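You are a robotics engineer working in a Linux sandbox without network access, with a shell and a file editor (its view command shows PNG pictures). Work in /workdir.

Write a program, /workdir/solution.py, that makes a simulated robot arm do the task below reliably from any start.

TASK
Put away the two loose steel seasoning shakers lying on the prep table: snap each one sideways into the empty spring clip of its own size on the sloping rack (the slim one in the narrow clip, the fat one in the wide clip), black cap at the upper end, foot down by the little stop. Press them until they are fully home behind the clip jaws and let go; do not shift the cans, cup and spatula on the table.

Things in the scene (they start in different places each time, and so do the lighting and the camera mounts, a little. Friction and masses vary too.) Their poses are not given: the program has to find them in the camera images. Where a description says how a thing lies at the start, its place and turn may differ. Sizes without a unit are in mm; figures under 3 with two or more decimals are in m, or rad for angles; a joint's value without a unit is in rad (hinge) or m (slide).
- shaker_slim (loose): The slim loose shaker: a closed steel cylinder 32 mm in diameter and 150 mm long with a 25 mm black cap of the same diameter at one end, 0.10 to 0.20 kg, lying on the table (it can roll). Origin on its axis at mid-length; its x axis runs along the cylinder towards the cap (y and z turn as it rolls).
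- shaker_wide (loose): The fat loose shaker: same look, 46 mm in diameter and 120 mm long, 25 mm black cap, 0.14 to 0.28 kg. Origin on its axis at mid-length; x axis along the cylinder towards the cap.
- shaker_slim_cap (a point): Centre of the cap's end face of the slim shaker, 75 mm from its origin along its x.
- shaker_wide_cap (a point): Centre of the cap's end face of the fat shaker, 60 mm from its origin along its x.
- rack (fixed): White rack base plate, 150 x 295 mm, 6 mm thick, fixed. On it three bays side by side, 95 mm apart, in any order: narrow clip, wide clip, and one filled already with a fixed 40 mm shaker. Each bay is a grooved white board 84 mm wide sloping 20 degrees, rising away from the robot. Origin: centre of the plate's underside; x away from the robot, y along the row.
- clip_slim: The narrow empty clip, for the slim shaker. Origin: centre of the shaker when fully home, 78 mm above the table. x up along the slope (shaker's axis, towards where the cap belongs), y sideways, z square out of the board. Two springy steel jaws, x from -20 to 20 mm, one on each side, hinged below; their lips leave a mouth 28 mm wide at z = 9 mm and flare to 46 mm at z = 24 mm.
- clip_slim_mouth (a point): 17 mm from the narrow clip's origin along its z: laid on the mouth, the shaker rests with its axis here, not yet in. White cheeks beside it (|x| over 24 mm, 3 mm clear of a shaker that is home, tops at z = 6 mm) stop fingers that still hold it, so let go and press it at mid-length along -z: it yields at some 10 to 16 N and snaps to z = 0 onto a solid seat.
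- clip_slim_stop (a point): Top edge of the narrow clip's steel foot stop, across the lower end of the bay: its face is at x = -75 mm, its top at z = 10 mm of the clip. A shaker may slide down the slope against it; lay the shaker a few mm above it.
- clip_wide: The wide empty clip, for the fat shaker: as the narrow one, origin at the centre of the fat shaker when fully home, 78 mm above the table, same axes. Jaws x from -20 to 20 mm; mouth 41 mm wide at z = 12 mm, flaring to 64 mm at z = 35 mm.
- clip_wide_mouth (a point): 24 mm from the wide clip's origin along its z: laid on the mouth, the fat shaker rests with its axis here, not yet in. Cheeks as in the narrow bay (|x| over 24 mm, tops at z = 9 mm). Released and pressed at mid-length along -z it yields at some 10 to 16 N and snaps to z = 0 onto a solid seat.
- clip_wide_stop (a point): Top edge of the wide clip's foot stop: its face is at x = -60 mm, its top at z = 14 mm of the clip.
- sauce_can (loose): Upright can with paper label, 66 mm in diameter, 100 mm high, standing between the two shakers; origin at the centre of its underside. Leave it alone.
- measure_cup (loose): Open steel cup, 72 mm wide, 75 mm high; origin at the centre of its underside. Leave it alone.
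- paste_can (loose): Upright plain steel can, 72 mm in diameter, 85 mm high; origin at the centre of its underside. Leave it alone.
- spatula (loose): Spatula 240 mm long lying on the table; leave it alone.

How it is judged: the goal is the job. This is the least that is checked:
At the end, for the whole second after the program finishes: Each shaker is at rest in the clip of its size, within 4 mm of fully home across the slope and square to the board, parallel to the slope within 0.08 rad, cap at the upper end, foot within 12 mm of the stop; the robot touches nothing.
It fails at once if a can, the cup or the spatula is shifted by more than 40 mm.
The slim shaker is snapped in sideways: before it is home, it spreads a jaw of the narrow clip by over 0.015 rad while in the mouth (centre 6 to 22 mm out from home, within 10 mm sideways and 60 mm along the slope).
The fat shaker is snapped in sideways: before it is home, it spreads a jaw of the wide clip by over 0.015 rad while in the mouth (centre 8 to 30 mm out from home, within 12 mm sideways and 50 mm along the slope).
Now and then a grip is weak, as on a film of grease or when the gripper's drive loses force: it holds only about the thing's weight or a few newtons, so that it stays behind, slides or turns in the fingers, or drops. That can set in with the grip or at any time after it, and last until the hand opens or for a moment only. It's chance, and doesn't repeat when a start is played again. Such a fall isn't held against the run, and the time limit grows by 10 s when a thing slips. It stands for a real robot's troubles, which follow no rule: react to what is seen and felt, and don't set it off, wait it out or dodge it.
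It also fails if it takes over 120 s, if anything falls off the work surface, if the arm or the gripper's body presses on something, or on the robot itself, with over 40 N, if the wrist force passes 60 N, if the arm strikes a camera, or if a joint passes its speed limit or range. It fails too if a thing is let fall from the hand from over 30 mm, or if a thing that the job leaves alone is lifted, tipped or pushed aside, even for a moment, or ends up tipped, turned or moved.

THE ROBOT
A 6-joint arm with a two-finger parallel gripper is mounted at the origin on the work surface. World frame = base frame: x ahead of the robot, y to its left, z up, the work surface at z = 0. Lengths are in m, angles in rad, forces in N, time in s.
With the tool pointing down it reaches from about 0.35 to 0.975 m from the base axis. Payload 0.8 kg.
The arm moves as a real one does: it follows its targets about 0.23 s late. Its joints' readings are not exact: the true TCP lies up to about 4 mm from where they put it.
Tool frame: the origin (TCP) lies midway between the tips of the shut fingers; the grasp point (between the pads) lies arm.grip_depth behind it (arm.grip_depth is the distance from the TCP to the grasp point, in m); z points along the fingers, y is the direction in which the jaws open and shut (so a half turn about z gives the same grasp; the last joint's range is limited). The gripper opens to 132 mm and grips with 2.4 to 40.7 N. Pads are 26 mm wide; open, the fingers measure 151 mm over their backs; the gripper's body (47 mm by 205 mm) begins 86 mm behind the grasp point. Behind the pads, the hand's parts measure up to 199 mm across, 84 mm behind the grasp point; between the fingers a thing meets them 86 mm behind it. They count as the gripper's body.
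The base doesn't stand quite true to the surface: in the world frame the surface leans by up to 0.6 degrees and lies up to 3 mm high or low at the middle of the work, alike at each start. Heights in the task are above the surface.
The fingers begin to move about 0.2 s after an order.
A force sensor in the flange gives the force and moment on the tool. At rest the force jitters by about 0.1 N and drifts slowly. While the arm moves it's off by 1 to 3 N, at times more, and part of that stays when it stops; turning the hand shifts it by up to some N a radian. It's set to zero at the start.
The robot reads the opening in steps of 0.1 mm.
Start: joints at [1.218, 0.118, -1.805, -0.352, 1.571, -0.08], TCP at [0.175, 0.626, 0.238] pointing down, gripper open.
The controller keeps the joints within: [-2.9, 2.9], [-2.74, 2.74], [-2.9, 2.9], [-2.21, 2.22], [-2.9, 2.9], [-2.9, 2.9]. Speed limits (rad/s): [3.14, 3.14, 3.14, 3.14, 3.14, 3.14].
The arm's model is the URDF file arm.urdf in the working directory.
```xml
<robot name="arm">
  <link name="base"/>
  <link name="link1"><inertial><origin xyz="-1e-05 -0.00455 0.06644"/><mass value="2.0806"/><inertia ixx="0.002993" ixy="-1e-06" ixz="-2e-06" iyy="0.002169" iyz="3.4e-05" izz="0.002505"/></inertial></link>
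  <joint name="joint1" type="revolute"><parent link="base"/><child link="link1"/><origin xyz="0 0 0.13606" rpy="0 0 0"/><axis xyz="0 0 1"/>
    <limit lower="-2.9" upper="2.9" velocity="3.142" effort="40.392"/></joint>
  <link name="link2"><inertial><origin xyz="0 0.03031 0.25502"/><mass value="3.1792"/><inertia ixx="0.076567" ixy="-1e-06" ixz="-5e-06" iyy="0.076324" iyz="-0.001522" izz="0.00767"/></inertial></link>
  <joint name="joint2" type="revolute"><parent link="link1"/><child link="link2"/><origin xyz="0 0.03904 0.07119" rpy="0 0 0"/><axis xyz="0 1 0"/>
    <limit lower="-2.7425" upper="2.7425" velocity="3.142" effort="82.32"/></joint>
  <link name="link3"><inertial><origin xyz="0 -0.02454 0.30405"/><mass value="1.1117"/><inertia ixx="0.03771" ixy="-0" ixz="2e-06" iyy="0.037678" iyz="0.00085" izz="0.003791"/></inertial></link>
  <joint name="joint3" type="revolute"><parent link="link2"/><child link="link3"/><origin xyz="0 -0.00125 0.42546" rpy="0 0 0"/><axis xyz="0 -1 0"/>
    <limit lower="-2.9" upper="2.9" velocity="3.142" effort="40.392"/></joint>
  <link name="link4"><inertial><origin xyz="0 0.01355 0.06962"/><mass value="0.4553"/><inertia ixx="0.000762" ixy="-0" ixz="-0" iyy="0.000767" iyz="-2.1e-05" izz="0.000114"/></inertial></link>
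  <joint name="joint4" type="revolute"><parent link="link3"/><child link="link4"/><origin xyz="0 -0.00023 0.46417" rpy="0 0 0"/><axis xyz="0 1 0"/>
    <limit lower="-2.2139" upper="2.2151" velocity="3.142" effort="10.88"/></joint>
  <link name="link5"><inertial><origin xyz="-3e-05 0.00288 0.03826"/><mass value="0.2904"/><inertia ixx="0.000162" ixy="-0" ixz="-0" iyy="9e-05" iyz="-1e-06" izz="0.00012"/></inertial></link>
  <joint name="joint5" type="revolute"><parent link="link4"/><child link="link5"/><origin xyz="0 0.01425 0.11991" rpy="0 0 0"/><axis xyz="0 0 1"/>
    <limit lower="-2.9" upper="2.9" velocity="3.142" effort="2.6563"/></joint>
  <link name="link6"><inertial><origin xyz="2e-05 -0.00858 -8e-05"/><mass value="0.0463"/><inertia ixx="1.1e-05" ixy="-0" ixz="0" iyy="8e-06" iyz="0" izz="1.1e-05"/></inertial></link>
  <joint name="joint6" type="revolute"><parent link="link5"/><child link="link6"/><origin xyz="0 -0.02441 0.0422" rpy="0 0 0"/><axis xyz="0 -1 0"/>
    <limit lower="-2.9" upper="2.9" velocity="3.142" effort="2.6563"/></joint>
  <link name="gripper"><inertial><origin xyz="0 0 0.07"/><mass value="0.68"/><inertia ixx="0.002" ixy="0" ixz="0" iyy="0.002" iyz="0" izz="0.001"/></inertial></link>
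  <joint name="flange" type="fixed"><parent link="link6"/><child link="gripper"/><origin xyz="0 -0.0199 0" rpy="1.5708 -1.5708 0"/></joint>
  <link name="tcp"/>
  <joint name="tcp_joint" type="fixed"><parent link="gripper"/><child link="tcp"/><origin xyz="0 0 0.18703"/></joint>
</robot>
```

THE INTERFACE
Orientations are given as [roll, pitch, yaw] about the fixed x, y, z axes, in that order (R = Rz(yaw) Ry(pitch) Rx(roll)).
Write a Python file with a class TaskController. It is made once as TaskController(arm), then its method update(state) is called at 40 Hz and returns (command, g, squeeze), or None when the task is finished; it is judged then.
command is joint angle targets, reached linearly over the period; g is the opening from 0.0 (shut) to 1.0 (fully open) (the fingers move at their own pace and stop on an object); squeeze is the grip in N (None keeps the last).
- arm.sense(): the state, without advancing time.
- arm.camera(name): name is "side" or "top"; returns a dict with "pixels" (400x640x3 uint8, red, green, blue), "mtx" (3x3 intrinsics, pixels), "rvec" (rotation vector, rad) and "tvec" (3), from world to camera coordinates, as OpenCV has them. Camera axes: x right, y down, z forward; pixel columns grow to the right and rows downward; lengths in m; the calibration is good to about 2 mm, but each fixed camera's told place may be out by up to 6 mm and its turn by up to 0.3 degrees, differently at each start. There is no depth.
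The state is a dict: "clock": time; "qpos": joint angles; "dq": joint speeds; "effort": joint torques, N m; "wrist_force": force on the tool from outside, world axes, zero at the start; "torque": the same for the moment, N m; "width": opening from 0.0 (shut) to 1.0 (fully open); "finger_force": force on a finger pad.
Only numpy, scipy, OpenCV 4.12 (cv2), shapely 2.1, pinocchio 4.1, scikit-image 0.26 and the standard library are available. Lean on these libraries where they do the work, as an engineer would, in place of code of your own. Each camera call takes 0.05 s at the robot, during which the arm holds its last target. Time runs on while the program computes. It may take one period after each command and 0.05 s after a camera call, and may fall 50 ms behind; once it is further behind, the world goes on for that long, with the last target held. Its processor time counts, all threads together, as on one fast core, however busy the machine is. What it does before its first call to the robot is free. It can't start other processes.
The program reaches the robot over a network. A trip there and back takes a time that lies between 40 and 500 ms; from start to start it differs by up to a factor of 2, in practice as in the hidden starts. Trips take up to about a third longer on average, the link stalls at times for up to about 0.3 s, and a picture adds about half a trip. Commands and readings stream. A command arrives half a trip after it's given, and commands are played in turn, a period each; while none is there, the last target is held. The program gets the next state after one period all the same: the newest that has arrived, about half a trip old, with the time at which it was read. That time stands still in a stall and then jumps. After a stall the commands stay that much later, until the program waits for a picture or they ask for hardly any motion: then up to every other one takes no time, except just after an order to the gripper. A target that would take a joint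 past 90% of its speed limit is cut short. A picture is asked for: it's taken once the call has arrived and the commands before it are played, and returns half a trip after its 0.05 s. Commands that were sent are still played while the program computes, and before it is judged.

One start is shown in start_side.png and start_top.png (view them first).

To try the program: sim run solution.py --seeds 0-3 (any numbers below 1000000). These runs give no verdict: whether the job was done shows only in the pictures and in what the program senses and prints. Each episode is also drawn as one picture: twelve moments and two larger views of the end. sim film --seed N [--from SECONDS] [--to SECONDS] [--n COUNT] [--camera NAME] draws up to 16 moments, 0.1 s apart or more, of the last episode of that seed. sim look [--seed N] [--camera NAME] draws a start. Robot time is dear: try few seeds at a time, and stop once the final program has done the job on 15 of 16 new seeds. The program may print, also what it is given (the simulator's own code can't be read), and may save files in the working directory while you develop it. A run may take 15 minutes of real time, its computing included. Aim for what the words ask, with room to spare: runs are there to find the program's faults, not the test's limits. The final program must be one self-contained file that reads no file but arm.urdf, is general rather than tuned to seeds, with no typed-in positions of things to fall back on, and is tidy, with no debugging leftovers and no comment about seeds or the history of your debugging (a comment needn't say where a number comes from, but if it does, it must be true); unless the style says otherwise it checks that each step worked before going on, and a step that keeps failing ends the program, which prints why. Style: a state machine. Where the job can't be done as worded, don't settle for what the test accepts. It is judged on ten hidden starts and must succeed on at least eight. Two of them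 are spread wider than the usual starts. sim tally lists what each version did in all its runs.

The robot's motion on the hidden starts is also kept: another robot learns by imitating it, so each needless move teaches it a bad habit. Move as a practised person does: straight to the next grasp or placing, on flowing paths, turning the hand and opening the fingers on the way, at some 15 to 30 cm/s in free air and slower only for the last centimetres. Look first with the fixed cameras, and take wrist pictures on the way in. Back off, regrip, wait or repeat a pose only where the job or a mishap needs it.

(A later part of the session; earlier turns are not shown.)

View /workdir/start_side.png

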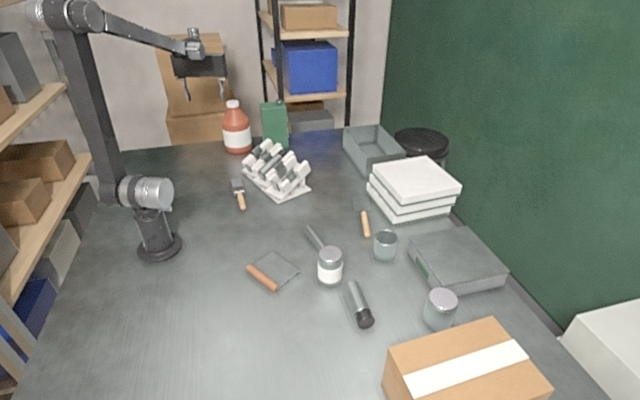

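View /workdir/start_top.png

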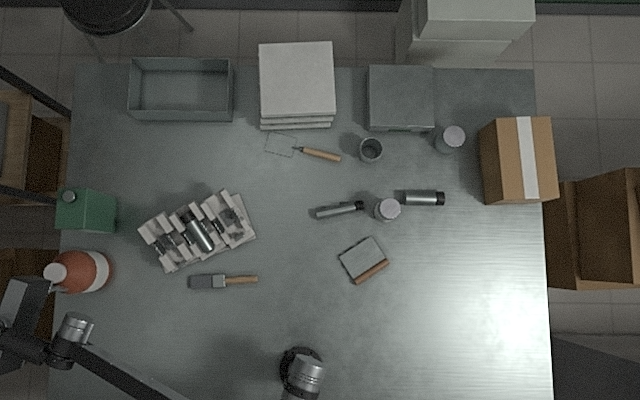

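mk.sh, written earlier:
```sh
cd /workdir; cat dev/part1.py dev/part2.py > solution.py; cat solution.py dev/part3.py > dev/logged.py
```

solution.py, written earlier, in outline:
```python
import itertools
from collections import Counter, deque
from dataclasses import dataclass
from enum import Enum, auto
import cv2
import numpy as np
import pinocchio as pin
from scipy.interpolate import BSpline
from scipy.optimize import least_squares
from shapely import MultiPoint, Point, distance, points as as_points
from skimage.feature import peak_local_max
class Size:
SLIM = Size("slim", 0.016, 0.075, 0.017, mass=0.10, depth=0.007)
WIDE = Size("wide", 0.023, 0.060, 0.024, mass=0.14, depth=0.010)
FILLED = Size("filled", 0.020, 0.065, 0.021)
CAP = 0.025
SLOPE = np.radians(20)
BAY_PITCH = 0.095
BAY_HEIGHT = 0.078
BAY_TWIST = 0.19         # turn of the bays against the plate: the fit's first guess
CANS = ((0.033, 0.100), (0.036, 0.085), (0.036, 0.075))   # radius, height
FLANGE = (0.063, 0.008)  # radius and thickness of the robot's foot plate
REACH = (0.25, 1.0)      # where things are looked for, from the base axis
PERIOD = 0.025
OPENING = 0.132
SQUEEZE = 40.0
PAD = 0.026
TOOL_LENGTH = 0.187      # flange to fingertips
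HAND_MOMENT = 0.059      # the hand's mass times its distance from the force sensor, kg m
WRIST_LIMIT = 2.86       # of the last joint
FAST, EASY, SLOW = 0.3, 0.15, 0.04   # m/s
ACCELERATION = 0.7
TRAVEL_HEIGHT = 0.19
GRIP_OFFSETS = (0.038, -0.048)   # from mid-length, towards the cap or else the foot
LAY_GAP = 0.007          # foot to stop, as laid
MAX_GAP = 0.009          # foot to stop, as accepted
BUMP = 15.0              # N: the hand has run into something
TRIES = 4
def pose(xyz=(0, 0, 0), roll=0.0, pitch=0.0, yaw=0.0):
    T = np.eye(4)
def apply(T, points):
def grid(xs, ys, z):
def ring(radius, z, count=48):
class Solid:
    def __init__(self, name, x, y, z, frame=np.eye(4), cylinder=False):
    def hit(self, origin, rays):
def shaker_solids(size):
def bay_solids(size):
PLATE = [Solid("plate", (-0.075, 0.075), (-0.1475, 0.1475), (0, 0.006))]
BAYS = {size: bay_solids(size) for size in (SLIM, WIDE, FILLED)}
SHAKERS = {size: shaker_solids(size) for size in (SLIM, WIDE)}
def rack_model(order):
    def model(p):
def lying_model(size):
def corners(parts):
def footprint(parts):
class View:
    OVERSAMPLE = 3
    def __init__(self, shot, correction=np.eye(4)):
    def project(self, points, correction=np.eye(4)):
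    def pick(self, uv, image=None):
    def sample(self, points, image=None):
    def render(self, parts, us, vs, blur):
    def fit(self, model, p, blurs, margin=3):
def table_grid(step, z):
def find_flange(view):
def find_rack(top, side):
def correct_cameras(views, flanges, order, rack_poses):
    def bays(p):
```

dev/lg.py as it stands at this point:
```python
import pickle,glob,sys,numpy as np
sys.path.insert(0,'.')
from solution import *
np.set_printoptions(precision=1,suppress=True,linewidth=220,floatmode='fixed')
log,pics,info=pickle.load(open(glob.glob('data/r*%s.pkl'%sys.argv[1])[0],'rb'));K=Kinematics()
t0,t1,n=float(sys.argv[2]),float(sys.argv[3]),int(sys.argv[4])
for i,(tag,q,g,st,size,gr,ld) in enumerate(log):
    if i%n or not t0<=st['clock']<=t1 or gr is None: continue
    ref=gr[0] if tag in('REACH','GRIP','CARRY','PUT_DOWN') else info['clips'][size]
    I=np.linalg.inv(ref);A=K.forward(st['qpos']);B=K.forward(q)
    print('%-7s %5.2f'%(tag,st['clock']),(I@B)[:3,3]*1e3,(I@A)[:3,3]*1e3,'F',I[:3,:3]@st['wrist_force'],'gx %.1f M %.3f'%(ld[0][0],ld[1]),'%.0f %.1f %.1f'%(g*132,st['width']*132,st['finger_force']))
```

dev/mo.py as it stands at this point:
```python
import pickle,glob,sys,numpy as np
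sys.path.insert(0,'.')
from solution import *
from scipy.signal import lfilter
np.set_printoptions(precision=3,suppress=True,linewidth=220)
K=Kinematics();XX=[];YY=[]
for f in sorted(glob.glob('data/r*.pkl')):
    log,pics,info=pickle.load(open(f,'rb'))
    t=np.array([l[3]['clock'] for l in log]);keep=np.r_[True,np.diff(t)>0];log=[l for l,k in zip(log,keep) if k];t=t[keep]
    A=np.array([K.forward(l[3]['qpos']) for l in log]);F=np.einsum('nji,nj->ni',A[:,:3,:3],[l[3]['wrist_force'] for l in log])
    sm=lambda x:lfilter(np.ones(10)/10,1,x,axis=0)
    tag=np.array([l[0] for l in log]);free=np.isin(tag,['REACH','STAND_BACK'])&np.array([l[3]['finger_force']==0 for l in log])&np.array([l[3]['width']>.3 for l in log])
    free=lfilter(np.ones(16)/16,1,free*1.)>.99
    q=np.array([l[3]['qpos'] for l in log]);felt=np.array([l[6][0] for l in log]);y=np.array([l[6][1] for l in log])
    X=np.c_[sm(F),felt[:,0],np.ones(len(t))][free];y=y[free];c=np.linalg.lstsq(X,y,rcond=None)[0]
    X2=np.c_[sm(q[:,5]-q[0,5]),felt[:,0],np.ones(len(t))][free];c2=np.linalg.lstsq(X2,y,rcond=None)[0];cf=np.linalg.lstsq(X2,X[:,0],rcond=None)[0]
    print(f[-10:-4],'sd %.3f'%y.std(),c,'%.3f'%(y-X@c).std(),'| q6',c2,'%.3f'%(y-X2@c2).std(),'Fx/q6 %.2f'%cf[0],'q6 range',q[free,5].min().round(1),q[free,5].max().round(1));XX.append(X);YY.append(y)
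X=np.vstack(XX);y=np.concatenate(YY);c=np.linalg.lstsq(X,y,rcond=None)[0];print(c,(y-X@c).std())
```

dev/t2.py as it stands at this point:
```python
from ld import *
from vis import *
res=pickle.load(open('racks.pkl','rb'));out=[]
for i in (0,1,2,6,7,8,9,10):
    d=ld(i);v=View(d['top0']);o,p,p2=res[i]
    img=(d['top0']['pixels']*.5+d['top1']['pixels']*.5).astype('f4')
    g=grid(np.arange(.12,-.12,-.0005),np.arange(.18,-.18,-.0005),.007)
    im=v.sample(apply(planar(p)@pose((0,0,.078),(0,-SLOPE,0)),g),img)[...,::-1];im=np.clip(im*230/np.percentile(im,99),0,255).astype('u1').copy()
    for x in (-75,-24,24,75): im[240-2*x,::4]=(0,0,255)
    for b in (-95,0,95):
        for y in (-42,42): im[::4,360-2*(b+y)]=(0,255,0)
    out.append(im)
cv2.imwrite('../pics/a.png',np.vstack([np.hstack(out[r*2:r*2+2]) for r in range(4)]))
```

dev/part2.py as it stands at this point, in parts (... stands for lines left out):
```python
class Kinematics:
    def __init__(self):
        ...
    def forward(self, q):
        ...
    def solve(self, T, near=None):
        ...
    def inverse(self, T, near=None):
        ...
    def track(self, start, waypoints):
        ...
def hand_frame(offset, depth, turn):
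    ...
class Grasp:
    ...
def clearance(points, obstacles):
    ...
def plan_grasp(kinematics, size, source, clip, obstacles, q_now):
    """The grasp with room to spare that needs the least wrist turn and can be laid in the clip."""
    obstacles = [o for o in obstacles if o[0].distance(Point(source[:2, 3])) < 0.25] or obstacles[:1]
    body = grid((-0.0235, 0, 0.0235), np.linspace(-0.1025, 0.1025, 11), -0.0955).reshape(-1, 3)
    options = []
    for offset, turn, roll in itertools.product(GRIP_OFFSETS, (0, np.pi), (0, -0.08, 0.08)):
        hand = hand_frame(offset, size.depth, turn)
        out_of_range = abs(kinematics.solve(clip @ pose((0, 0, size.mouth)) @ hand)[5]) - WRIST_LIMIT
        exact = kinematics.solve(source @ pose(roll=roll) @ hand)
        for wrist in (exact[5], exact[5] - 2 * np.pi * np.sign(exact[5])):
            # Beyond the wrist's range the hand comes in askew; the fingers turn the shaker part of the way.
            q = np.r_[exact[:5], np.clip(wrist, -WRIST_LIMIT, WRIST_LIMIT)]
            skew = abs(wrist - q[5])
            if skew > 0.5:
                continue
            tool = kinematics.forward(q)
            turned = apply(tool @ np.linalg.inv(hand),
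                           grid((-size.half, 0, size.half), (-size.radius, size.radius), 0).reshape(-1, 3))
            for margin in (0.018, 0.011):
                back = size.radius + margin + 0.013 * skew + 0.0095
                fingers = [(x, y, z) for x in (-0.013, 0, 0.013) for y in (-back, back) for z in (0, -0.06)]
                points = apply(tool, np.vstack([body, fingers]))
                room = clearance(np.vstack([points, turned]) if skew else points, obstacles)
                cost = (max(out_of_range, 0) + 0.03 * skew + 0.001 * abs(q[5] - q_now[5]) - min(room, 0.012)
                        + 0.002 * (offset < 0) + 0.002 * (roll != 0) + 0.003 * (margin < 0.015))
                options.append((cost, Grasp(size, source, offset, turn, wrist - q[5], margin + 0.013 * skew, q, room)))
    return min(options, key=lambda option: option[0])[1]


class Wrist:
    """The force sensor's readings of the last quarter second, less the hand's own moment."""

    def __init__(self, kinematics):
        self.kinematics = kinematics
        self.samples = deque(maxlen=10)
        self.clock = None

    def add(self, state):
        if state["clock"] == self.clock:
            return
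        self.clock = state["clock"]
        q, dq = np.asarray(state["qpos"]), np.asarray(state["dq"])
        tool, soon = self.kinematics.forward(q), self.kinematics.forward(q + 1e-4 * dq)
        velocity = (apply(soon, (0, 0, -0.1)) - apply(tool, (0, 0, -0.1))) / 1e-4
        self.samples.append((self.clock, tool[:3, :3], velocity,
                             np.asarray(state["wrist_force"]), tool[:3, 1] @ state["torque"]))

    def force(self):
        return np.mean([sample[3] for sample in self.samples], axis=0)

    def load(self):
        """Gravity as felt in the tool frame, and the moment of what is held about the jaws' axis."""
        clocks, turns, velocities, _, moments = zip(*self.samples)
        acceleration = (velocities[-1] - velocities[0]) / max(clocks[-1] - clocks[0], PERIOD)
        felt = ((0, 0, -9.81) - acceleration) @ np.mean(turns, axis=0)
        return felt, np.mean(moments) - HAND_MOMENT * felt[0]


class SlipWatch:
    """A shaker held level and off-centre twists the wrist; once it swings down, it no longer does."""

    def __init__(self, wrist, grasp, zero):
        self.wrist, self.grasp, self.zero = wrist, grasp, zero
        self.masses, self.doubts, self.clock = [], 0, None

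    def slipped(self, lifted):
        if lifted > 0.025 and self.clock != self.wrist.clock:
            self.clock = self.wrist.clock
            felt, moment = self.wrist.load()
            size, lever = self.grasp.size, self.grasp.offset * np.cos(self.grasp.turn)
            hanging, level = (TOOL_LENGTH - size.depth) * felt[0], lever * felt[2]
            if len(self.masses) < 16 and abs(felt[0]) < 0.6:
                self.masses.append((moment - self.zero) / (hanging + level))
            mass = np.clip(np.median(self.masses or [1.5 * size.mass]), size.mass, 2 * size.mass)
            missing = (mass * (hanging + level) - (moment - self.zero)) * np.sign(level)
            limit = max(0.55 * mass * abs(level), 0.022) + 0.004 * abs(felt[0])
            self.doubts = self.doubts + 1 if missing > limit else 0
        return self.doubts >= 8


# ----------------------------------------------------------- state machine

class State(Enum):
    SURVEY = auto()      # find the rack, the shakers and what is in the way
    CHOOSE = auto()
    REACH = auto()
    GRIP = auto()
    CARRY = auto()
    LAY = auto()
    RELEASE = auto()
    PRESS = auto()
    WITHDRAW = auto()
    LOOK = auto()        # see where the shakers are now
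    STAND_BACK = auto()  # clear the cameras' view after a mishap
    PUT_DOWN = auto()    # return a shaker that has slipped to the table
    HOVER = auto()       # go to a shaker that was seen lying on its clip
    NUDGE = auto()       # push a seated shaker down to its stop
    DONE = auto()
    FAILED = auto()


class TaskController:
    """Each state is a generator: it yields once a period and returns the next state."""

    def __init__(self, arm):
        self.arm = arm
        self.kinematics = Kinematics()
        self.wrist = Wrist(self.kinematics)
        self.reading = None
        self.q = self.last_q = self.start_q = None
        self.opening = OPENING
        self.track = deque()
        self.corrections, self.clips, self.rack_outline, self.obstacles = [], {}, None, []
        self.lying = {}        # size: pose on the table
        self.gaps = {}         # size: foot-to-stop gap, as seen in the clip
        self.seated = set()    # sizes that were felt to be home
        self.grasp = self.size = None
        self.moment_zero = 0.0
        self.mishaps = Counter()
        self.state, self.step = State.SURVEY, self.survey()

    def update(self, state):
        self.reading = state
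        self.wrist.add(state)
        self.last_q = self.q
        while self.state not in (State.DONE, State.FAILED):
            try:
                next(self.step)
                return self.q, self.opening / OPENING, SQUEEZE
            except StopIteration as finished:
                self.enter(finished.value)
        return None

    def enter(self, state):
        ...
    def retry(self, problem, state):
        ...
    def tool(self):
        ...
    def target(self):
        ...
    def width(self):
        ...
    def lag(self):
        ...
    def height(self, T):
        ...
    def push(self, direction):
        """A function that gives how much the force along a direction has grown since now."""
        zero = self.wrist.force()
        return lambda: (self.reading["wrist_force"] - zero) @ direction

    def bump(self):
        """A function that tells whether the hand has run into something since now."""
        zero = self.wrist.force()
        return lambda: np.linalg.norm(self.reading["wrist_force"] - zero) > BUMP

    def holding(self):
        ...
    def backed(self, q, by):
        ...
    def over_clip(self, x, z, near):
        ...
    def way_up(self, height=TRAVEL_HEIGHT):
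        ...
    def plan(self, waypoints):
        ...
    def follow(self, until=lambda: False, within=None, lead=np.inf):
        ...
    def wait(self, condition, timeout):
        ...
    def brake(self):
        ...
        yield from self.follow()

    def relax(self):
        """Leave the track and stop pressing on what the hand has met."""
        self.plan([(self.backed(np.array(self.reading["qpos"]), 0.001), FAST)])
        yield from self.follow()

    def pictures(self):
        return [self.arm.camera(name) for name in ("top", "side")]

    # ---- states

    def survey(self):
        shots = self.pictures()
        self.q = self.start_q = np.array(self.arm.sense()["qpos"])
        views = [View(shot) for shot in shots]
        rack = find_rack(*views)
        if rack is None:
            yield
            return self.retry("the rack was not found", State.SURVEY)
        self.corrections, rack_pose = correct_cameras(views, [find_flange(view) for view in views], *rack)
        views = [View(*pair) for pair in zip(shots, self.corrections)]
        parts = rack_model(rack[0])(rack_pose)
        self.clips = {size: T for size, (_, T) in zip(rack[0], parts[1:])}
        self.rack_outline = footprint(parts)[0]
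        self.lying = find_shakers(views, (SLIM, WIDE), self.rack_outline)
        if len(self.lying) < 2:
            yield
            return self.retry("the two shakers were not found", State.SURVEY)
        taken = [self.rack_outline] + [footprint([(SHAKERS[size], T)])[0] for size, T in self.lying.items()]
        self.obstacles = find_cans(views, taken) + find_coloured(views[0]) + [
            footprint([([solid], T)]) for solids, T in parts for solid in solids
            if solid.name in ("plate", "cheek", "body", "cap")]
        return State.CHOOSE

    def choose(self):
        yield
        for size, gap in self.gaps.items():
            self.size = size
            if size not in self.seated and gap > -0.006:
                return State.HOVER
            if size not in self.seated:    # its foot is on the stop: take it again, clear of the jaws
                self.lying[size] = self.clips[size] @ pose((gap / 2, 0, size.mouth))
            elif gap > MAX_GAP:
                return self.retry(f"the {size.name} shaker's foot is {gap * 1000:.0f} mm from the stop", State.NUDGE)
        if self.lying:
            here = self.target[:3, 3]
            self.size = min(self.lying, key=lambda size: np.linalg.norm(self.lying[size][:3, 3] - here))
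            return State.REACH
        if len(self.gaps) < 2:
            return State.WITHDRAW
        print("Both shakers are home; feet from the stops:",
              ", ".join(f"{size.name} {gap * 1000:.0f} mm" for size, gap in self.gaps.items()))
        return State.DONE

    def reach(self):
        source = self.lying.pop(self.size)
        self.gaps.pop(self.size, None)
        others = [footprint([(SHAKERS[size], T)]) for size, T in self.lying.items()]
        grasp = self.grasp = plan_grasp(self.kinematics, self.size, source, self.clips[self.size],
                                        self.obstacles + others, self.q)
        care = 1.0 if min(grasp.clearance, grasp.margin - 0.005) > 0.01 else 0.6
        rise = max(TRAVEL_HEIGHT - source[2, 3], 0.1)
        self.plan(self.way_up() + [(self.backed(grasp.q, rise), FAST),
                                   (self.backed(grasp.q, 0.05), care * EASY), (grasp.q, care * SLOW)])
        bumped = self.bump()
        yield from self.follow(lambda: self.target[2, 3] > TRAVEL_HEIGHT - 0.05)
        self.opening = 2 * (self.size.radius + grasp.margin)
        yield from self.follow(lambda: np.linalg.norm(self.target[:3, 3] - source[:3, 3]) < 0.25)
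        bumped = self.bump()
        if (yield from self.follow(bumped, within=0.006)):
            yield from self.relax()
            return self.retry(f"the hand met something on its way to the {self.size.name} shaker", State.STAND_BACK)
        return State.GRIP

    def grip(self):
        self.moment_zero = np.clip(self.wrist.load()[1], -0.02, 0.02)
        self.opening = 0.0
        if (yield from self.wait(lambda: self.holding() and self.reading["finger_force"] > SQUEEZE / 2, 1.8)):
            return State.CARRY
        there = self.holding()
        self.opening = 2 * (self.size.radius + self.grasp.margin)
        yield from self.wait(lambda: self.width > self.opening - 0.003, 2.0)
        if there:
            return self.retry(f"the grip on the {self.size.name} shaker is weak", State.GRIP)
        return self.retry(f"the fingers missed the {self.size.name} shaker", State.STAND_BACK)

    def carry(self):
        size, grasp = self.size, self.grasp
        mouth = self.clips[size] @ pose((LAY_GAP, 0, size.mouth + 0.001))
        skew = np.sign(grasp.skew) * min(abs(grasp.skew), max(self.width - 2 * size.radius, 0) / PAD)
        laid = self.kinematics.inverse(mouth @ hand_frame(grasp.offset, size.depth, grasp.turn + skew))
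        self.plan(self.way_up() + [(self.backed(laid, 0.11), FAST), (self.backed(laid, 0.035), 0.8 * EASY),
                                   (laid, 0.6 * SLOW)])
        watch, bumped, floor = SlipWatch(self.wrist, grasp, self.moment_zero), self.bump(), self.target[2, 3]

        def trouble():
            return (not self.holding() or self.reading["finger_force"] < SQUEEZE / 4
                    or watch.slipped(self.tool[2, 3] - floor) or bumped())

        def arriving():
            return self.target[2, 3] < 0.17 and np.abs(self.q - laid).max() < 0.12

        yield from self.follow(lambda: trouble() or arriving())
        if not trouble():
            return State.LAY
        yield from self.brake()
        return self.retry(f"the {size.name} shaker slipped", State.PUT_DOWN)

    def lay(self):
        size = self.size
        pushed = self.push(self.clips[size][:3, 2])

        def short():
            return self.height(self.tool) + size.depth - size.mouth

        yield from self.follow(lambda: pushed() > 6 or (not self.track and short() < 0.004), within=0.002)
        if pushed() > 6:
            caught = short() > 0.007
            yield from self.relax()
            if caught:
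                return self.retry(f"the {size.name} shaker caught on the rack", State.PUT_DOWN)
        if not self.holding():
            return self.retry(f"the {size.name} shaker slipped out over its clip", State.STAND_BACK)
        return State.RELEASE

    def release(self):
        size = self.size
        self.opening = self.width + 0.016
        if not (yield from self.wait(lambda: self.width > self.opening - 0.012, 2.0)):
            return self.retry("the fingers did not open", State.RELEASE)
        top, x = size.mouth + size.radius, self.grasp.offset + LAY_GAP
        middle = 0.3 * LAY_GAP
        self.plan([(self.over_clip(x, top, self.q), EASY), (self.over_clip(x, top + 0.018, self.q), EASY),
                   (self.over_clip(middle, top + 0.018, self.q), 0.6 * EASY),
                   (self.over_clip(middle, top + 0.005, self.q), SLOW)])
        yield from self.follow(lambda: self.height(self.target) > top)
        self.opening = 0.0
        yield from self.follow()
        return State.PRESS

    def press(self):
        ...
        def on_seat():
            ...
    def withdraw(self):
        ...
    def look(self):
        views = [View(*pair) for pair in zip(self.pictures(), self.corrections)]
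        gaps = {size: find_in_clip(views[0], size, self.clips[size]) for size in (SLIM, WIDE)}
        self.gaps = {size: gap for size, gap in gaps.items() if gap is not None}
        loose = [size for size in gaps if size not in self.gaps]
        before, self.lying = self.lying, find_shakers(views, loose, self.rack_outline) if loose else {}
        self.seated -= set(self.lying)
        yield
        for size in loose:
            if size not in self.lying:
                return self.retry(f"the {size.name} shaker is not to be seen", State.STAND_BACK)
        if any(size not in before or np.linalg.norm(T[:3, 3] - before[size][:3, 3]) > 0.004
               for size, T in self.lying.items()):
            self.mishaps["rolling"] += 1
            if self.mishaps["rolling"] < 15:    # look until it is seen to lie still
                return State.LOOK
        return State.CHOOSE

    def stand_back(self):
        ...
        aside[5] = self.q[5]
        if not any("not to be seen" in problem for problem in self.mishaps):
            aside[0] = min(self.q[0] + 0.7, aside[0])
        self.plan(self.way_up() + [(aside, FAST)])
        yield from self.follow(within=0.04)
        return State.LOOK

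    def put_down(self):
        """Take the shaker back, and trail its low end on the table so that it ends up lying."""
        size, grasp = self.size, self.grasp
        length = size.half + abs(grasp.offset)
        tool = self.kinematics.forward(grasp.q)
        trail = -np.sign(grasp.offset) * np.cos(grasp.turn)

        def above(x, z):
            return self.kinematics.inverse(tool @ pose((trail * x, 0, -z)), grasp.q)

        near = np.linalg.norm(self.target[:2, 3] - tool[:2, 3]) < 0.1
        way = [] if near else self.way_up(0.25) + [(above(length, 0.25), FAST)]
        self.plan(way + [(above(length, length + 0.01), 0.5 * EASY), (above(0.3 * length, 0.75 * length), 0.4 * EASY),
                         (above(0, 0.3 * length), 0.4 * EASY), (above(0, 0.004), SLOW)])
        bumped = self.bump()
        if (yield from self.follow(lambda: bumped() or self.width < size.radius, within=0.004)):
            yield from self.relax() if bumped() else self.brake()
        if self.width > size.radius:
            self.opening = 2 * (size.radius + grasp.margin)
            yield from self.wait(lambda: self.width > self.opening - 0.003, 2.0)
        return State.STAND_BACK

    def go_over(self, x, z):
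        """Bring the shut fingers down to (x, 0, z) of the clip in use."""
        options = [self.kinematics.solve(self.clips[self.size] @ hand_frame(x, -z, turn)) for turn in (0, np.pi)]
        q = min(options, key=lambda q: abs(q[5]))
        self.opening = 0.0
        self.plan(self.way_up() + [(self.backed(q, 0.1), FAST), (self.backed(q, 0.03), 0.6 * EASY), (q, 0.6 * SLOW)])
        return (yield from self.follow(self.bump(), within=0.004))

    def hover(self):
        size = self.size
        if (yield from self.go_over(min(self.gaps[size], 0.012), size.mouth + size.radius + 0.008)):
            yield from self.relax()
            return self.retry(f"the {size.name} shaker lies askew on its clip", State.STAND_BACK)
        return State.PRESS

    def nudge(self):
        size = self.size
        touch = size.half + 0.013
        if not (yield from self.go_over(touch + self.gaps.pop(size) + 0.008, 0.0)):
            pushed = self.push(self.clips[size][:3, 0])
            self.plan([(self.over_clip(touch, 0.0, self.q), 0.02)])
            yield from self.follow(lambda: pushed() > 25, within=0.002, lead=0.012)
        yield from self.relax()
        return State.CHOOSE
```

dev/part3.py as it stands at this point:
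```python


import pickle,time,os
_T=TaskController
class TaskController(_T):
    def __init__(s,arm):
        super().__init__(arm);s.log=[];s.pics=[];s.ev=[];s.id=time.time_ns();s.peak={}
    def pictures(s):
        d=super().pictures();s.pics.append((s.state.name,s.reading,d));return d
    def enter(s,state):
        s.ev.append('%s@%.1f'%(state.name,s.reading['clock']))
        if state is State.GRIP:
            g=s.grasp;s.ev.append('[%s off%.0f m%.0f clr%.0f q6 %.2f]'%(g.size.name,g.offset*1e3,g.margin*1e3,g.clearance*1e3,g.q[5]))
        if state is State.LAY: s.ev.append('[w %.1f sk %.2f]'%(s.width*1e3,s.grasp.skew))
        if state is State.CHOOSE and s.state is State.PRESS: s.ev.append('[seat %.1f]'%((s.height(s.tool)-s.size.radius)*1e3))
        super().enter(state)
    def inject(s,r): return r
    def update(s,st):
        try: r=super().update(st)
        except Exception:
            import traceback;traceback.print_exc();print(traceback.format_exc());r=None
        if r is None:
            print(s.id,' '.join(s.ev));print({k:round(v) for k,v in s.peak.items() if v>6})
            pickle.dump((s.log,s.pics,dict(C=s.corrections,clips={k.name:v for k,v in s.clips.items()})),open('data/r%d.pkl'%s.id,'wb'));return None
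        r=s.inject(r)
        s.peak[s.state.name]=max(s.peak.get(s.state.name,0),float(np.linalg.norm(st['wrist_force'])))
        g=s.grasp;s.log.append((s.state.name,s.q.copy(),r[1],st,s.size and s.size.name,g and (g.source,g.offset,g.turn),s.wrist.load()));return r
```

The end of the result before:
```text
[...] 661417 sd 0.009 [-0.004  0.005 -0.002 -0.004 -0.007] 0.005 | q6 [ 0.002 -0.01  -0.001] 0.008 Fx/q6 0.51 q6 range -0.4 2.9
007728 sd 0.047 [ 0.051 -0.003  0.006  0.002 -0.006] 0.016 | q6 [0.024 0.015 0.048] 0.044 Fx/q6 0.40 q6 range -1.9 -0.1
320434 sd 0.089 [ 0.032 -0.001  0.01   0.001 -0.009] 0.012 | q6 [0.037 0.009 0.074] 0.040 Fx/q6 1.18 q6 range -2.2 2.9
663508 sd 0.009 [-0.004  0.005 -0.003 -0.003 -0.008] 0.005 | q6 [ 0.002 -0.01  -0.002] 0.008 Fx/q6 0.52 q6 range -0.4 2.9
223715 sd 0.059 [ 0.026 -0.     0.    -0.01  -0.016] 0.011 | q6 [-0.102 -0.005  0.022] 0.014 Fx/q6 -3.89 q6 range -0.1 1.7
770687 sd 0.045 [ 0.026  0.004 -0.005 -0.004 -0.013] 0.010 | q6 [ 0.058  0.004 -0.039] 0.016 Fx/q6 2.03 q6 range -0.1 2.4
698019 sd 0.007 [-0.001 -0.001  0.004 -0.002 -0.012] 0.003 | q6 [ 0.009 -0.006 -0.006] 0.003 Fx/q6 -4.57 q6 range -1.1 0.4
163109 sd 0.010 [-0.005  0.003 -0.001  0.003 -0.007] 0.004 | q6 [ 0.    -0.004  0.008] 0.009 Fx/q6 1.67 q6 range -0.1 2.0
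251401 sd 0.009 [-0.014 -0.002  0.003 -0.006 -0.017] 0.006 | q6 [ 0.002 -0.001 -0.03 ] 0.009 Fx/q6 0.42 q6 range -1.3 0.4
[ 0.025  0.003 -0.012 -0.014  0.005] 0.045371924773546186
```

```bash
cd /workdir; cat > dev/mo2.py <<'E'
import pickle,glob,sys,numpy as np
sys.path.insert(0,'.')
from solution import *
from scipy.signal import lfilter
K=Kinematics();ims=[]
for id in sys.argv[1:]:
    log,pics,info=pickle.load(open(glob.glob('data/r*%s.pkl'%id)[0],'rb'));log=log[:1200]
    A=np.array([K.forward(l[3]['qpos']) for l in log]);sm=lambda x:lfilter(np.ones(10)/10,1,x,axis=0)
    F=sm(np.einsum('nji,nj->ni',A[:,:3,:3],[l[3]['wrist_force'] for l in log]));M=sm(np.einsum('nji,nj->ni',A[:,:3,:3],[l[3]['torque'] for l in log]))
    q=np.array([l[3]['qpos'] for l in log]);y=np.array([l[6][1] for l in log]);im=np.full((400,1900,3),255,'u1');x=np.arange(len(log))*1.55
    for k in range(-4,5): im[200+k*40]=220
    for i,l in enumerate(log):
        if i==0 or l[0]!=log[i-1][0]: im[:,int(x[i])]=180;cv2.putText(im,l[0][:4],(int(x[i]),12+12*(i%3)),0,.4,(0,0,0))
    for v,c in ((y*400,(0,0,255)),(F[:,0]*12,(255,0,0)),(q[:,5]*60,(0,160,0)),(q[:,0]*60,(0,0,0)),(M[:,2]*400,(200,0,200))):
        cv2.polylines(im,[np.c_[x,200-v].astype('i4')],False,c,1,cv2.LINE_AA)
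    ims.append(im)
cv2.imwrite('pics/a.png',np.vstack(ims))
E
python dev/mo2.py 921011 007728 320434 223715
```

View /workdir/pics/a.png

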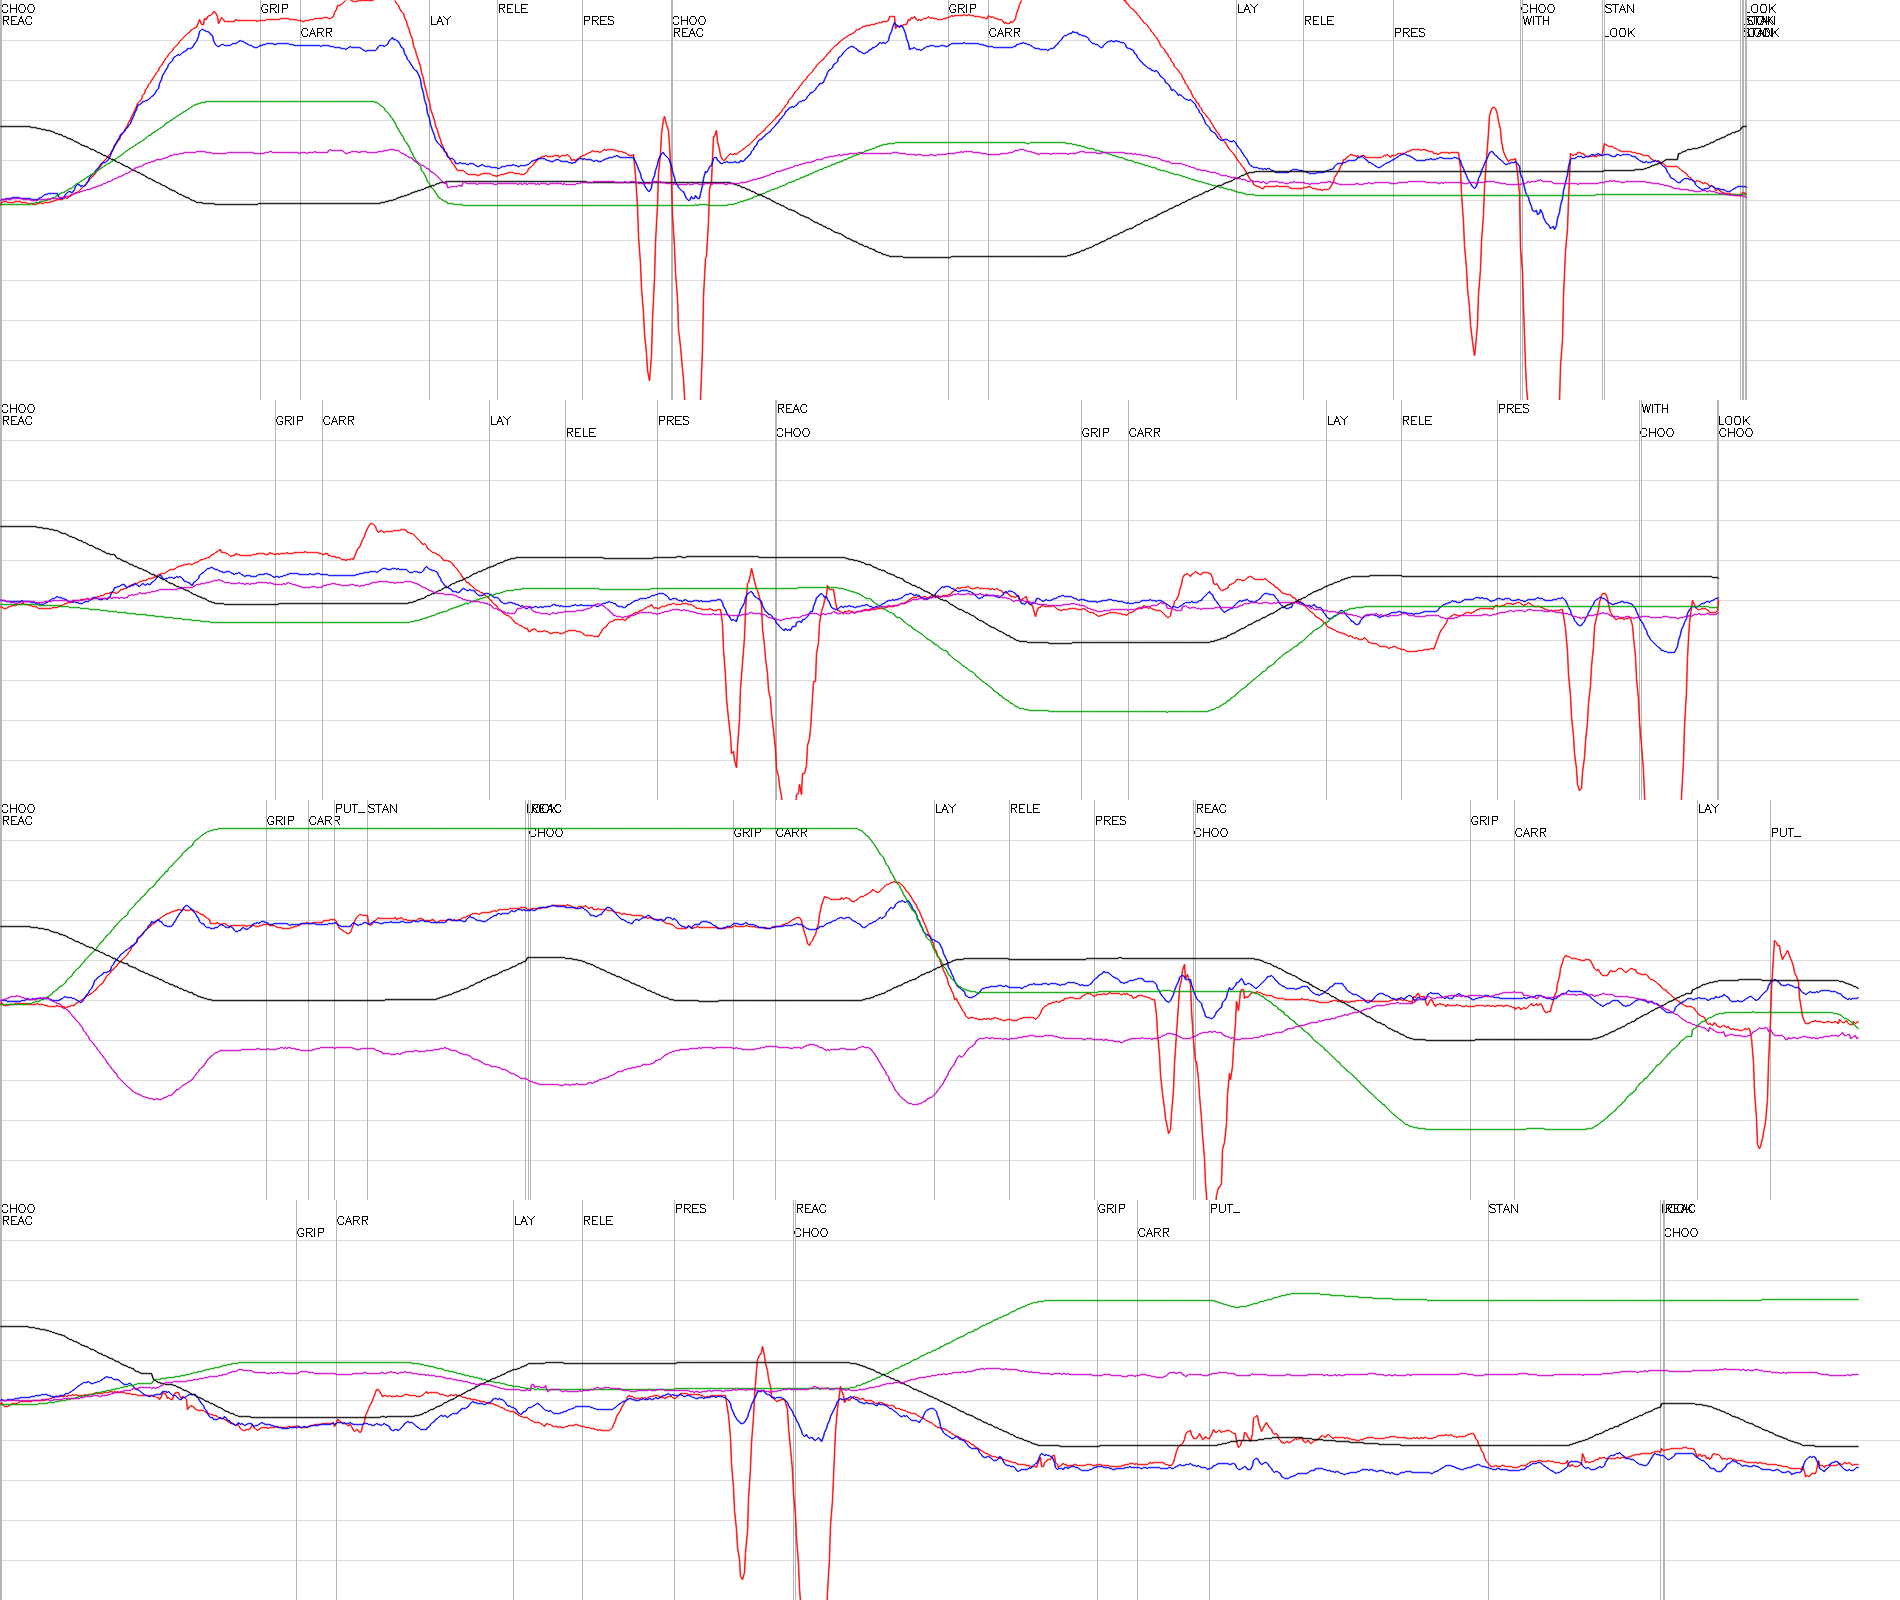

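```bash
cd /workdir; cat > dev/mo3.py <<'E'
import pickle,glob,sys,numpy as np
sys.path.insert(0,'.')
from solution import *
from scipy.signal import lfilter
np.set_printoptions(precision=3,suppress=True,linewidth=220)
K=Kinematics()
for f in sorted(glob.glob('data/r*.pkl')):
    log,pics,info=pickle.load(open(f,'rb'))
    t=np.array([l[3]['clock'] for l in log]);keep=np.r_[True,np.diff(t)>0];log=[l for l,k in zip(log,keep) if k];t=t[keep]
    R=np.array([K.forward(l[3]['qpos'])[:3,:3] for l in log]);sm=lambda x:lfilter(np.ones(10)/10,1,x,axis=0)
    tag=np.array([l[0] for l in log]);free=np.isin(tag,['REACH','STAND_BACK'])&np.array([l[3]['finger_force']==0 and l[3]['width']>.3 for l in log])
    free=lfilter(np.ones(16)/16,1,free*1.)>.99
    felt=np.array([l[6][0] for l in log]);Rs=sm(R)
    M=sm([l[3]['torque'] for l in log])-np.einsum('nij,nj->ni',Rs,np.cross((0,0,.059),felt));F=sm([l[3]['wrist_force'] for l in log])
    rv=sm([pin.log3(r@R[0].T) for r in R]);D=R@R[0].T;sk=sm(np.c_[D[:,2,1]-D[:,1,2],D[:,0,2]-D[:,2,0],D[:,1,0]-D[:,0,1]]/2)
    out=[]
    for X in (Rs.reshape(-1,9),rv,sk):
      X=np.c_[X,np.ones(len(X))][free]
      for Y in (M,np.einsum('nji,nj->ni',Rs,M),F):
        out.append((Y[free]-X@np.linalg.lstsq(X,Y[free],rcond=None)[0]).std())
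    print(f[-10:-4],np.array(out),M[free].std(0))
E
python dev/mo3.py
```

```text
121289 [0.002 0.002 0.285 0.008 0.015 0.629 0.006 0.012 0.492] [0.012 0.008 0.008]
618327 [0.003 0.003 0.245 0.003 0.003 0.34  0.015 0.015 0.896] [0.01  0.016 0.049]
921011 [0.003 0.003 0.233 0.096 0.099 2.807 0.082 0.084 2.392] [0.157 0.095 0.049]
661417 [0.004 0.004 0.327 0.006 0.007 0.552 0.005 0.006 0.566] [0.009 0.007 0.015]
007728 [0.004 0.004 0.316 0.008 0.007 0.39  0.009 0.007 0.39 ] [0.017 0.048 0.018]
320434 [0.006 0.006 0.304 0.063 0.066 1.495 0.062 0.065 1.504] [0.067 0.069 0.084]
663508 [0.004 0.004 0.304 0.006 0.007 0.529 0.006 0.006 0.546] [0.01  0.008 0.015]
223715 [0.005 0.005 0.343 0.033 0.03  1.084 0.023 0.021 0.793] [0.039 0.066 0.02 ]
770687 [0.004 0.004 0.314 0.022 0.029 0.9   0.019 0.024 0.739] [0.022 0.032 0.021]
698019 [0.002 0.002 0.268 0.005 0.005 0.314 0.005 0.004 0.668] [0.004 0.004 0.017]
163109 [0.003 0.003 0.227 0.016 0.015 0.96  0.017 0.017 0.905] [0.012 0.011 0.031]
251401 [0.003 0.003 0.291 0.008 0.008 0.379 0.012 0.013 0.482] [0.01  0.023 0.017]
```

```bash
cd /workdir/dev; python - <<'E'
s=open('part2.py').read()
a=s.index("class Wrist:");b=s.index("# ----------------------------------------------------------- state")
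s=s[:a]+'''class Wrist:
    """Force and moment of what the hand holds or meets, averaged over a quarter second.

    The sensor's zero shifts as the hand turns. The shift is learnt, as a linear
    function of the hand's rotation matrix, while the hand travels empty.
    """
    NOISE, SHIFT = 0.006, 0.06   # N m: scatter of the moment, and the shift to expect

    def __init__(self, kinematics):
        self.kinematics = kinematics
        self.samples = deque(maxlen=10)
        self.clock = self.first_turn = None
        self.normal, self.sums = (self.NOISE / self.SHIFT) ** 2 * np.eye(10), np.zeros((10, 6))
        self.features, self.felt, self.jaws = np.zeros(10), np.zeros(3), np.zeros(3)
        self.force, self.latest_force, self.moment = np.zeros(3), np.zeros(3), np.zeros(3)

    def add(self, state, empty):
        if state["clock"] == self.clock:
            return
        self.clock = state["clock"]
        q, dq = np.asarray(state["qpos"]), np.asarray(state["dq"])
        tool, soon = self.kinematics.forward(q), self.kinematics.forward(q + 1e-4 * dq)
        velocity = (apply(soon, (0, 0, -0.1)) - apply(tool, (0, 0, -0.1))) / 1e-4
        self.samples.append((self.clock, tool[:3, :3], velocity, np.r_[state["wrist_force"], state["torque"]], empty))
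        clocks, turns, velocities, wrenches, empties = zip(*self.samples)
        if self.first_turn is None:
            self.first_turn = turns[0]
        turn = np.mean(turns, axis=0)
        acceleration = (velocities[-1] - velocities[0]) / max(clocks[-1] - clocks[0], PERIOD)
        self.felt = ((0, 0, -9.81) - acceleration) @ turn     # gravity as felt in the tool frame
        self.jaws = turn[:, 1]
        self.features = np.r_[(turn - self.first_turn).ravel(), 0.2]
        wrench = np.mean(wrenches, axis=0) - np.r_[0, 0, 0, turn @ np.cross((0, 0, HAND_MOMENT), self.felt)]
        if all(empties):
            self.normal += np.outer(self.features, self.features) / len(clocks)
            self.sums += np.outer(self.features, wrench) / len(clocks)
        shift = self.features @ np.linalg.solve(self.normal, self.sums)
        self.force, self.moment = np.split(wrench - shift, 2)
        self.latest_force = wrenches[-1][:3] - shift[:3]

    def doubt(self, features):
        """How far the moment's zero may have shifted, unexplained, since it had these features."""
        change = self.features - features
        return self.NOISE * np.sqrt(change @ np.linalg.solve(self.normal, change))


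class SlipWatch:
    """A shaker held level and off-centre twists the wrist; once it swings down, it no longer does."""

    def __init__(self, wrist, grasp):
        self.wrist, self.grasp = wrist, grasp
        self.clock, self.zero, self.features = wrist.clock, wrist.moment, wrist.features
        self.masses, self.recent, self.alarms = [], deque(maxlen=32), 0

    def slipped(self, lifted):
        wrist, size = self.wrist, self.grasp.size
        if lifted > 0.025 and self.clock != wrist.clock:
            self.clock = wrist.clock
            moment = (wrist.moment - self.zero) @ wrist.jaws
            hanging = (TOOL_LENGTH - size.depth) * wrist.felt[0]                  # moments per kg
            level = self.grasp.offset * np.cos(self.grasp.turn) * wrist.felt[2]
            if len(self.masses) < 16:
                self.masses.append(moment / (hanging + level))
            mass = np.clip(np.median(self.masses), size.mass, 2 * size.mass)
            missing = (mass * (hanging + level) - moment) * np.sign(level)
            self.recent.append((missing, wrist.features))
            limit = max(0.5 * mass * abs(level), 0.022)
            lost = max(missing - then - 2.5 * wrist.doubt(features)
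                       for then, features in ((0.0, self.features), self.recent[0]))
            self.alarms = self.alarms + 1 if lost > limit else 0
        return self.alarms >= 8


'''+s[b:]
s=s.replace("self.wrist.add(state)\n        self.last_q = self.q\n",'''self.wrist.add(state, empty=self.state is State.REACH and state["finger_force"] < 0.5 and self.width > 0.04)
''').replace("self.q = self.last_q = self.start_q","self.q = self.start_q")
s=s.replace("zero = self.wrist.force()","zero = self.wrist.force").replace('self.reading["wrist_force"] - zero','self.wrist.latest_force - zero')
s=s.replace("        self.moment_zero = 0.0\n","        self.watch = None\n        self.gap_zero = 0.0\n")
s=s.replace("        self.moment_zero = np.clip(self.wrist.load()[1], -0.02, 0.02)\n","        self.watch = SlipWatch(self.wrist, self.grasp)\n")
s=s.replace("watch, bumped, floor = SlipWatch(self.wrist, grasp, self.moment_zero), self.bump(), self.target[2, 3]","bumped, floor = self.bump(), self.target[2, 3]").replace("or watch.slipped","or self.watch.slipped")
s=s.replace('''        self.rack_outline = footprint(parts)[0]
''','''        self.rack_outline = footprint(parts)[0]
        self.gap_zero = np.clip(find_in_clip(views[0], FILLED, self.clips[FILLED]) or 0.0, -0.004, 0.002)
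''')
s=s.replace("{size: gap for size, gap in gaps.items() if gap is not None}","{size: gap - self.gap_zero for size, gap in gaps.items() if gap is not None}")
a=s.index("            if size not in self.seated and gap >");b=s.index("        if self.lying:\n")
s=s[:a]+'''            if gap < -0.005:
                return self.retry(f"the {size.name} shaker's foot lies on the stop", State.NUDGE)
            if size not in self.seated:
                return State.HOVER
            if gap > MAX_GAP:
                return self.retry(f"the {size.name} shaker's foot is too far from the stop", State.NUDGE)
'''+s[b:]
s=s.replace("        self.gaps.pop(self.size, None)\n        others","        others")
s=s.replace('''        bumped = self.bump()
        yield from self.follow(lambda: self.target[2, 3] > TRAVEL''','''        yield from self.follow(lambda: self.target[2, 3] > TRAVEL''')
a=s.index("    def lay(self):");b=s.index("    def release(self):")
s=s[:a]+'''    def lay(self):
        size, bumped = self.size, self.bump()

        def short():
            return self.height(self.tool) + size.depth - size.mouth

        yield from self.follow(lambda: bumped() or short() < 0.03, within=0.002)
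        pushed = self.push(self.clips[size][:3, 2])

        def met():
            return bumped() or pushed() > 7

        yield from self.follow(lambda: met() or (not self.track and short() < 0.004), within=0.002)
        caught = short() > 0.014
        if caught or met():
            yield from self.relax()
        if not self.holding():
            return self.retry(f"the {size.name} shaker slipped out over its clip", State.STAND_BACK)
        if caught:
            return self.retry(f"the {size.name} shaker caught on the rack", State.PUT_DOWN)
        return State.RELEASE

'''+s[b:]
a=s.index("    def put_down(self):");b=s.index("    def go_over(self")
s=s[:a]+'''    def put_down(self):
        """Take the shaker back, and trail its low end on the table so that it ends up lying."""
        size, grasp = self.size, self.grasp
        length = size.half + abs(grasp.offset)
        tool = self.kinematics.forward(grasp.q)
        trail = -np.sign(grasp.offset) * np.cos(grasp.turn)    # the tool's x, towards the long end
        arc = np.array([(1, 1.1), (0.3, 0.75), (0, 0.3)]) * length
        for _ in range(3):    # the shaker may still be level: keep its long end off the neighbours
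            ends = [(trail * (x + length), 0, size.radius - size.depth - z) for x, z in arc[:2]]
            if clearance(apply(tool, ends), self.obstacles) < size.radius:
                arc[:, 0] *= 0.6

        def above(x, z):
            return self.kinematics.inverse(tool @ pose((trail * x, 0, -z)), grasp.q)

        away = self.target[:3, 3] - tool[:3, 3]
        if np.hypot(*away[:2]) < 0.1:
            way, arc = [], arc[arc[:, 1] < away[2]]
        else:
            way = self.way_up(0.25) + [(above(arc[0, 0], 0.25), FAST)]
        self.plan(way + [(above(x, z), 0.5 * EASY) for x, z in arc] + [(above(0, 0.001), SLOW)])
        bumped = self.bump()
        if (yield from self.follow(lambda: bumped() or self.width < size.radius, within=0.004)):
            yield from self.relax() if bumped() else self.brake()
        if self.width < size.radius:
            return State.STAND_BACK
        in_place = np.linalg.norm(away) < 0.06 and np.linalg.norm(self.tool[:3, 3] - tool[:3, 3]) < 0.005
        yield from self.open_fingers()
        return State.GRIP if in_place else State.STAND_BACK

'''+s[b:]
s=s.replace('''        self.opening = 2 * (self.size.radius + self.grasp.margin)
        yield from self.wait(lambda: self.width > self.opening - 0.003, 2.0)
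''','''        yield from self.open_fingers()
''')
s=s.replace('''    def pictures(self):''','''    def open_fingers(self):
        self.opening = 2 * (self.size.radius + self.grasp.margin)
        yield from self.wait(lambda: self.width > self.opening - 0.003, 2.0)

    def go_over(self, x, z):
        """Bring the shut fingers down to (x, 0, z) of the clip in use; True if they meet something."""
        options = [self.kinematics.solve(self.clips[self.size] @ hand_frame(x, -z, turn)) for turn in (0, np.pi)]
        q = min(options, key=lambda angles: abs(angles[5]))
        self.opening = 0.0
        self.plan(self.way_up() + [(self.backed(q, 0.1), FAST), (self.backed(q, 0.04), 0.5 * EASY), (q, 0.4 * SLOW)])
        yield from self.follow(lambda: np.abs(self.q - q).max() < 0.15 and self.height(self.target) < z + 0.06)
        return (yield from self.follow(self.bump(), within=0.004, lead=0.03))

    def pictures(self):''')
a=s.rindex("    def go_over(self");b=s.index("    def hover(self)")
s=s[:a]+s[b:]
a=s.index("    def nudge(self):")
s=s[:a]+'''    def nudge(self):
        size, gap = self.size, self.gaps.pop(self.size)
        end = np.sign(gap)                        # push on the cap, or on the foot above the stop
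        touch, z = end * (size.half + PAD / 2), 0.0 if end > 0 else 0.62 * size.radius + 0.005
        if not (yield from self.go_over(touch + gap + end * 0.009, z)):
            pushed = self.push(end * self.clips[size][:3, 0])
            self.plan([(self.over_clip(touch + (0.001 if end > 0 else 0.006), z, self.q), 0.02)])
            yield from self.follow(lambda: pushed() > 25, within=0.002, lead=0.012)
        yield from self.relax()
        if end < 0:
            self.seated.discard(size)
            self.gaps[size] = 0.0
        return State.CHOOSE
'''
s=s.replace("# push a seated shaker down to its stop","# push a shaker along the slope until its foot is by the stop")
open('part2.py','w').write(s)
s=open('part3.py').read()
s=s.replace("s.wrist.load()","(s.wrist.felt,s.wrist.moment@s.wrist.jaws)")
open('part3.py','w').write(s)
E
sh mk.sh; cd ..; cat > dev/replay.py <<'E'
import pickle,glob,sys,numpy as np
sys.path.insert(0,'.')
from solution import *
K=Kinematics()
for f in sorted(glob.glob('data/r*.pkl'))[int(sys.argv[1]):]:
    log,pics,info=pickle.load(open(f,'rb'));W=Wrist(K);last='';out=[]
    for tag,q,g,st,size,gr,_ in log:
        W.add(st,tag=='REACH' and st['finger_force']<.5 and st['width']*.132>.04)
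        if tag=='GRIP' and last!=tag:
            z=SLIM if size=='slim' else WIDE;w=SlipWatch(W,Grasp(z,gr[0],gr[1],gr[2],0,0,q,0));fl=K.forward(q)[2,3];rec=[];f0=W.force;fm=0
        if tag=='CARRY':
            w.slipped(K.forward(st['qpos'])[2,3]-fl);fm=max(fm,np.linalg.norm(W.latest_force-f0))
            if w.masses:
                m=np.clip(np.median(w.masses),z.mass,2*z.mass);sig=m*abs(gr[1])*9.8;lim=max(.5*sig,.022)
                lost=max(w.recent[-1][0]-t-2.5*W.doubt(x) for t,x in ((0,w.features),w.recent[0]))
                rec.append((lost/lim,sig-2.5*W.doubt(w.recent[0][1])>lim,w.alarms))
        if last=='CARRY' and tag!=last and rec:
            r=np.array(rec);out.append('%s m%.2f worst %.2f al %d det %.0f%% F%.0f'%(size,np.median(w.masses),r[:,0].max(),r[:,2].max(),100*r[:,1].mean(),fm))
        last=tag
    print(f[-10:-4],' | '.join(out))
E
python dev/replay.py 0
```

```text
121289 wide m0.17 worst 0.81 al 0 det 72% F4 | slim m0.13 worst 0.16 al 0 det 100% F4
618327 wide m0.11 worst 0.54 al 0 det 79% F3 | slim m0.15 worst 0.41 al 0 det 100% F4
921011 slim m0.15 worst 0.22 al 0 det 77% F3 | wide m0.24 worst 0.26 al 0 det 100% F5
661417 slim m0.13 worst 0.09 al 0 det 64% F3 | wide m0.21 worst 0.25 al 0 det 100% F4
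007728 slim m0.15 worst 1.22 al 18 det 68% F3 | wide m0.27 worst 0.66 al 0 det 100% F4
320434 slim m0.19 worst 0.04 al 0 det 83% F4 | wide m0.34 worst 0.47 al 0 det 100% F5 | wide m0.35 worst 0.68 al 0 det 100% F4
663508 slim m0.12 worst 0.27 al 0 det 62% F3 | wide m0.21 worst 0.29 al 0 det 100% F4
223715 wide m0.19 worst 0.26 al 0 det 85% F3 | slim m0.19 worst 0.26 al 0 det 100% F3 | slim m0.20 worst 0.28 al 0 det 100% F4 | slim m0.17 worst 0.00 al 0 det 100% F4
770687 slim m0.11 worst 0.12 al 0 det 62% F3 | wide m0.18 worst 0.08 al 0 det 100% F4
698019 wide m0.22 worst 0.40 al 0 det 92% F4 | slim m0.15 worst 0.15 al 0 det 100% F3
163109 wide m0.16 worst 0.13 al 0 det 81% F4 | slim m0.13 worst 1.30 al 2 det 100% F5
251401 slim m0.14 worst 0.12 al 0 det 76% F3 | wide m0.15 worst 1.02 al 1 det 100% F3
```

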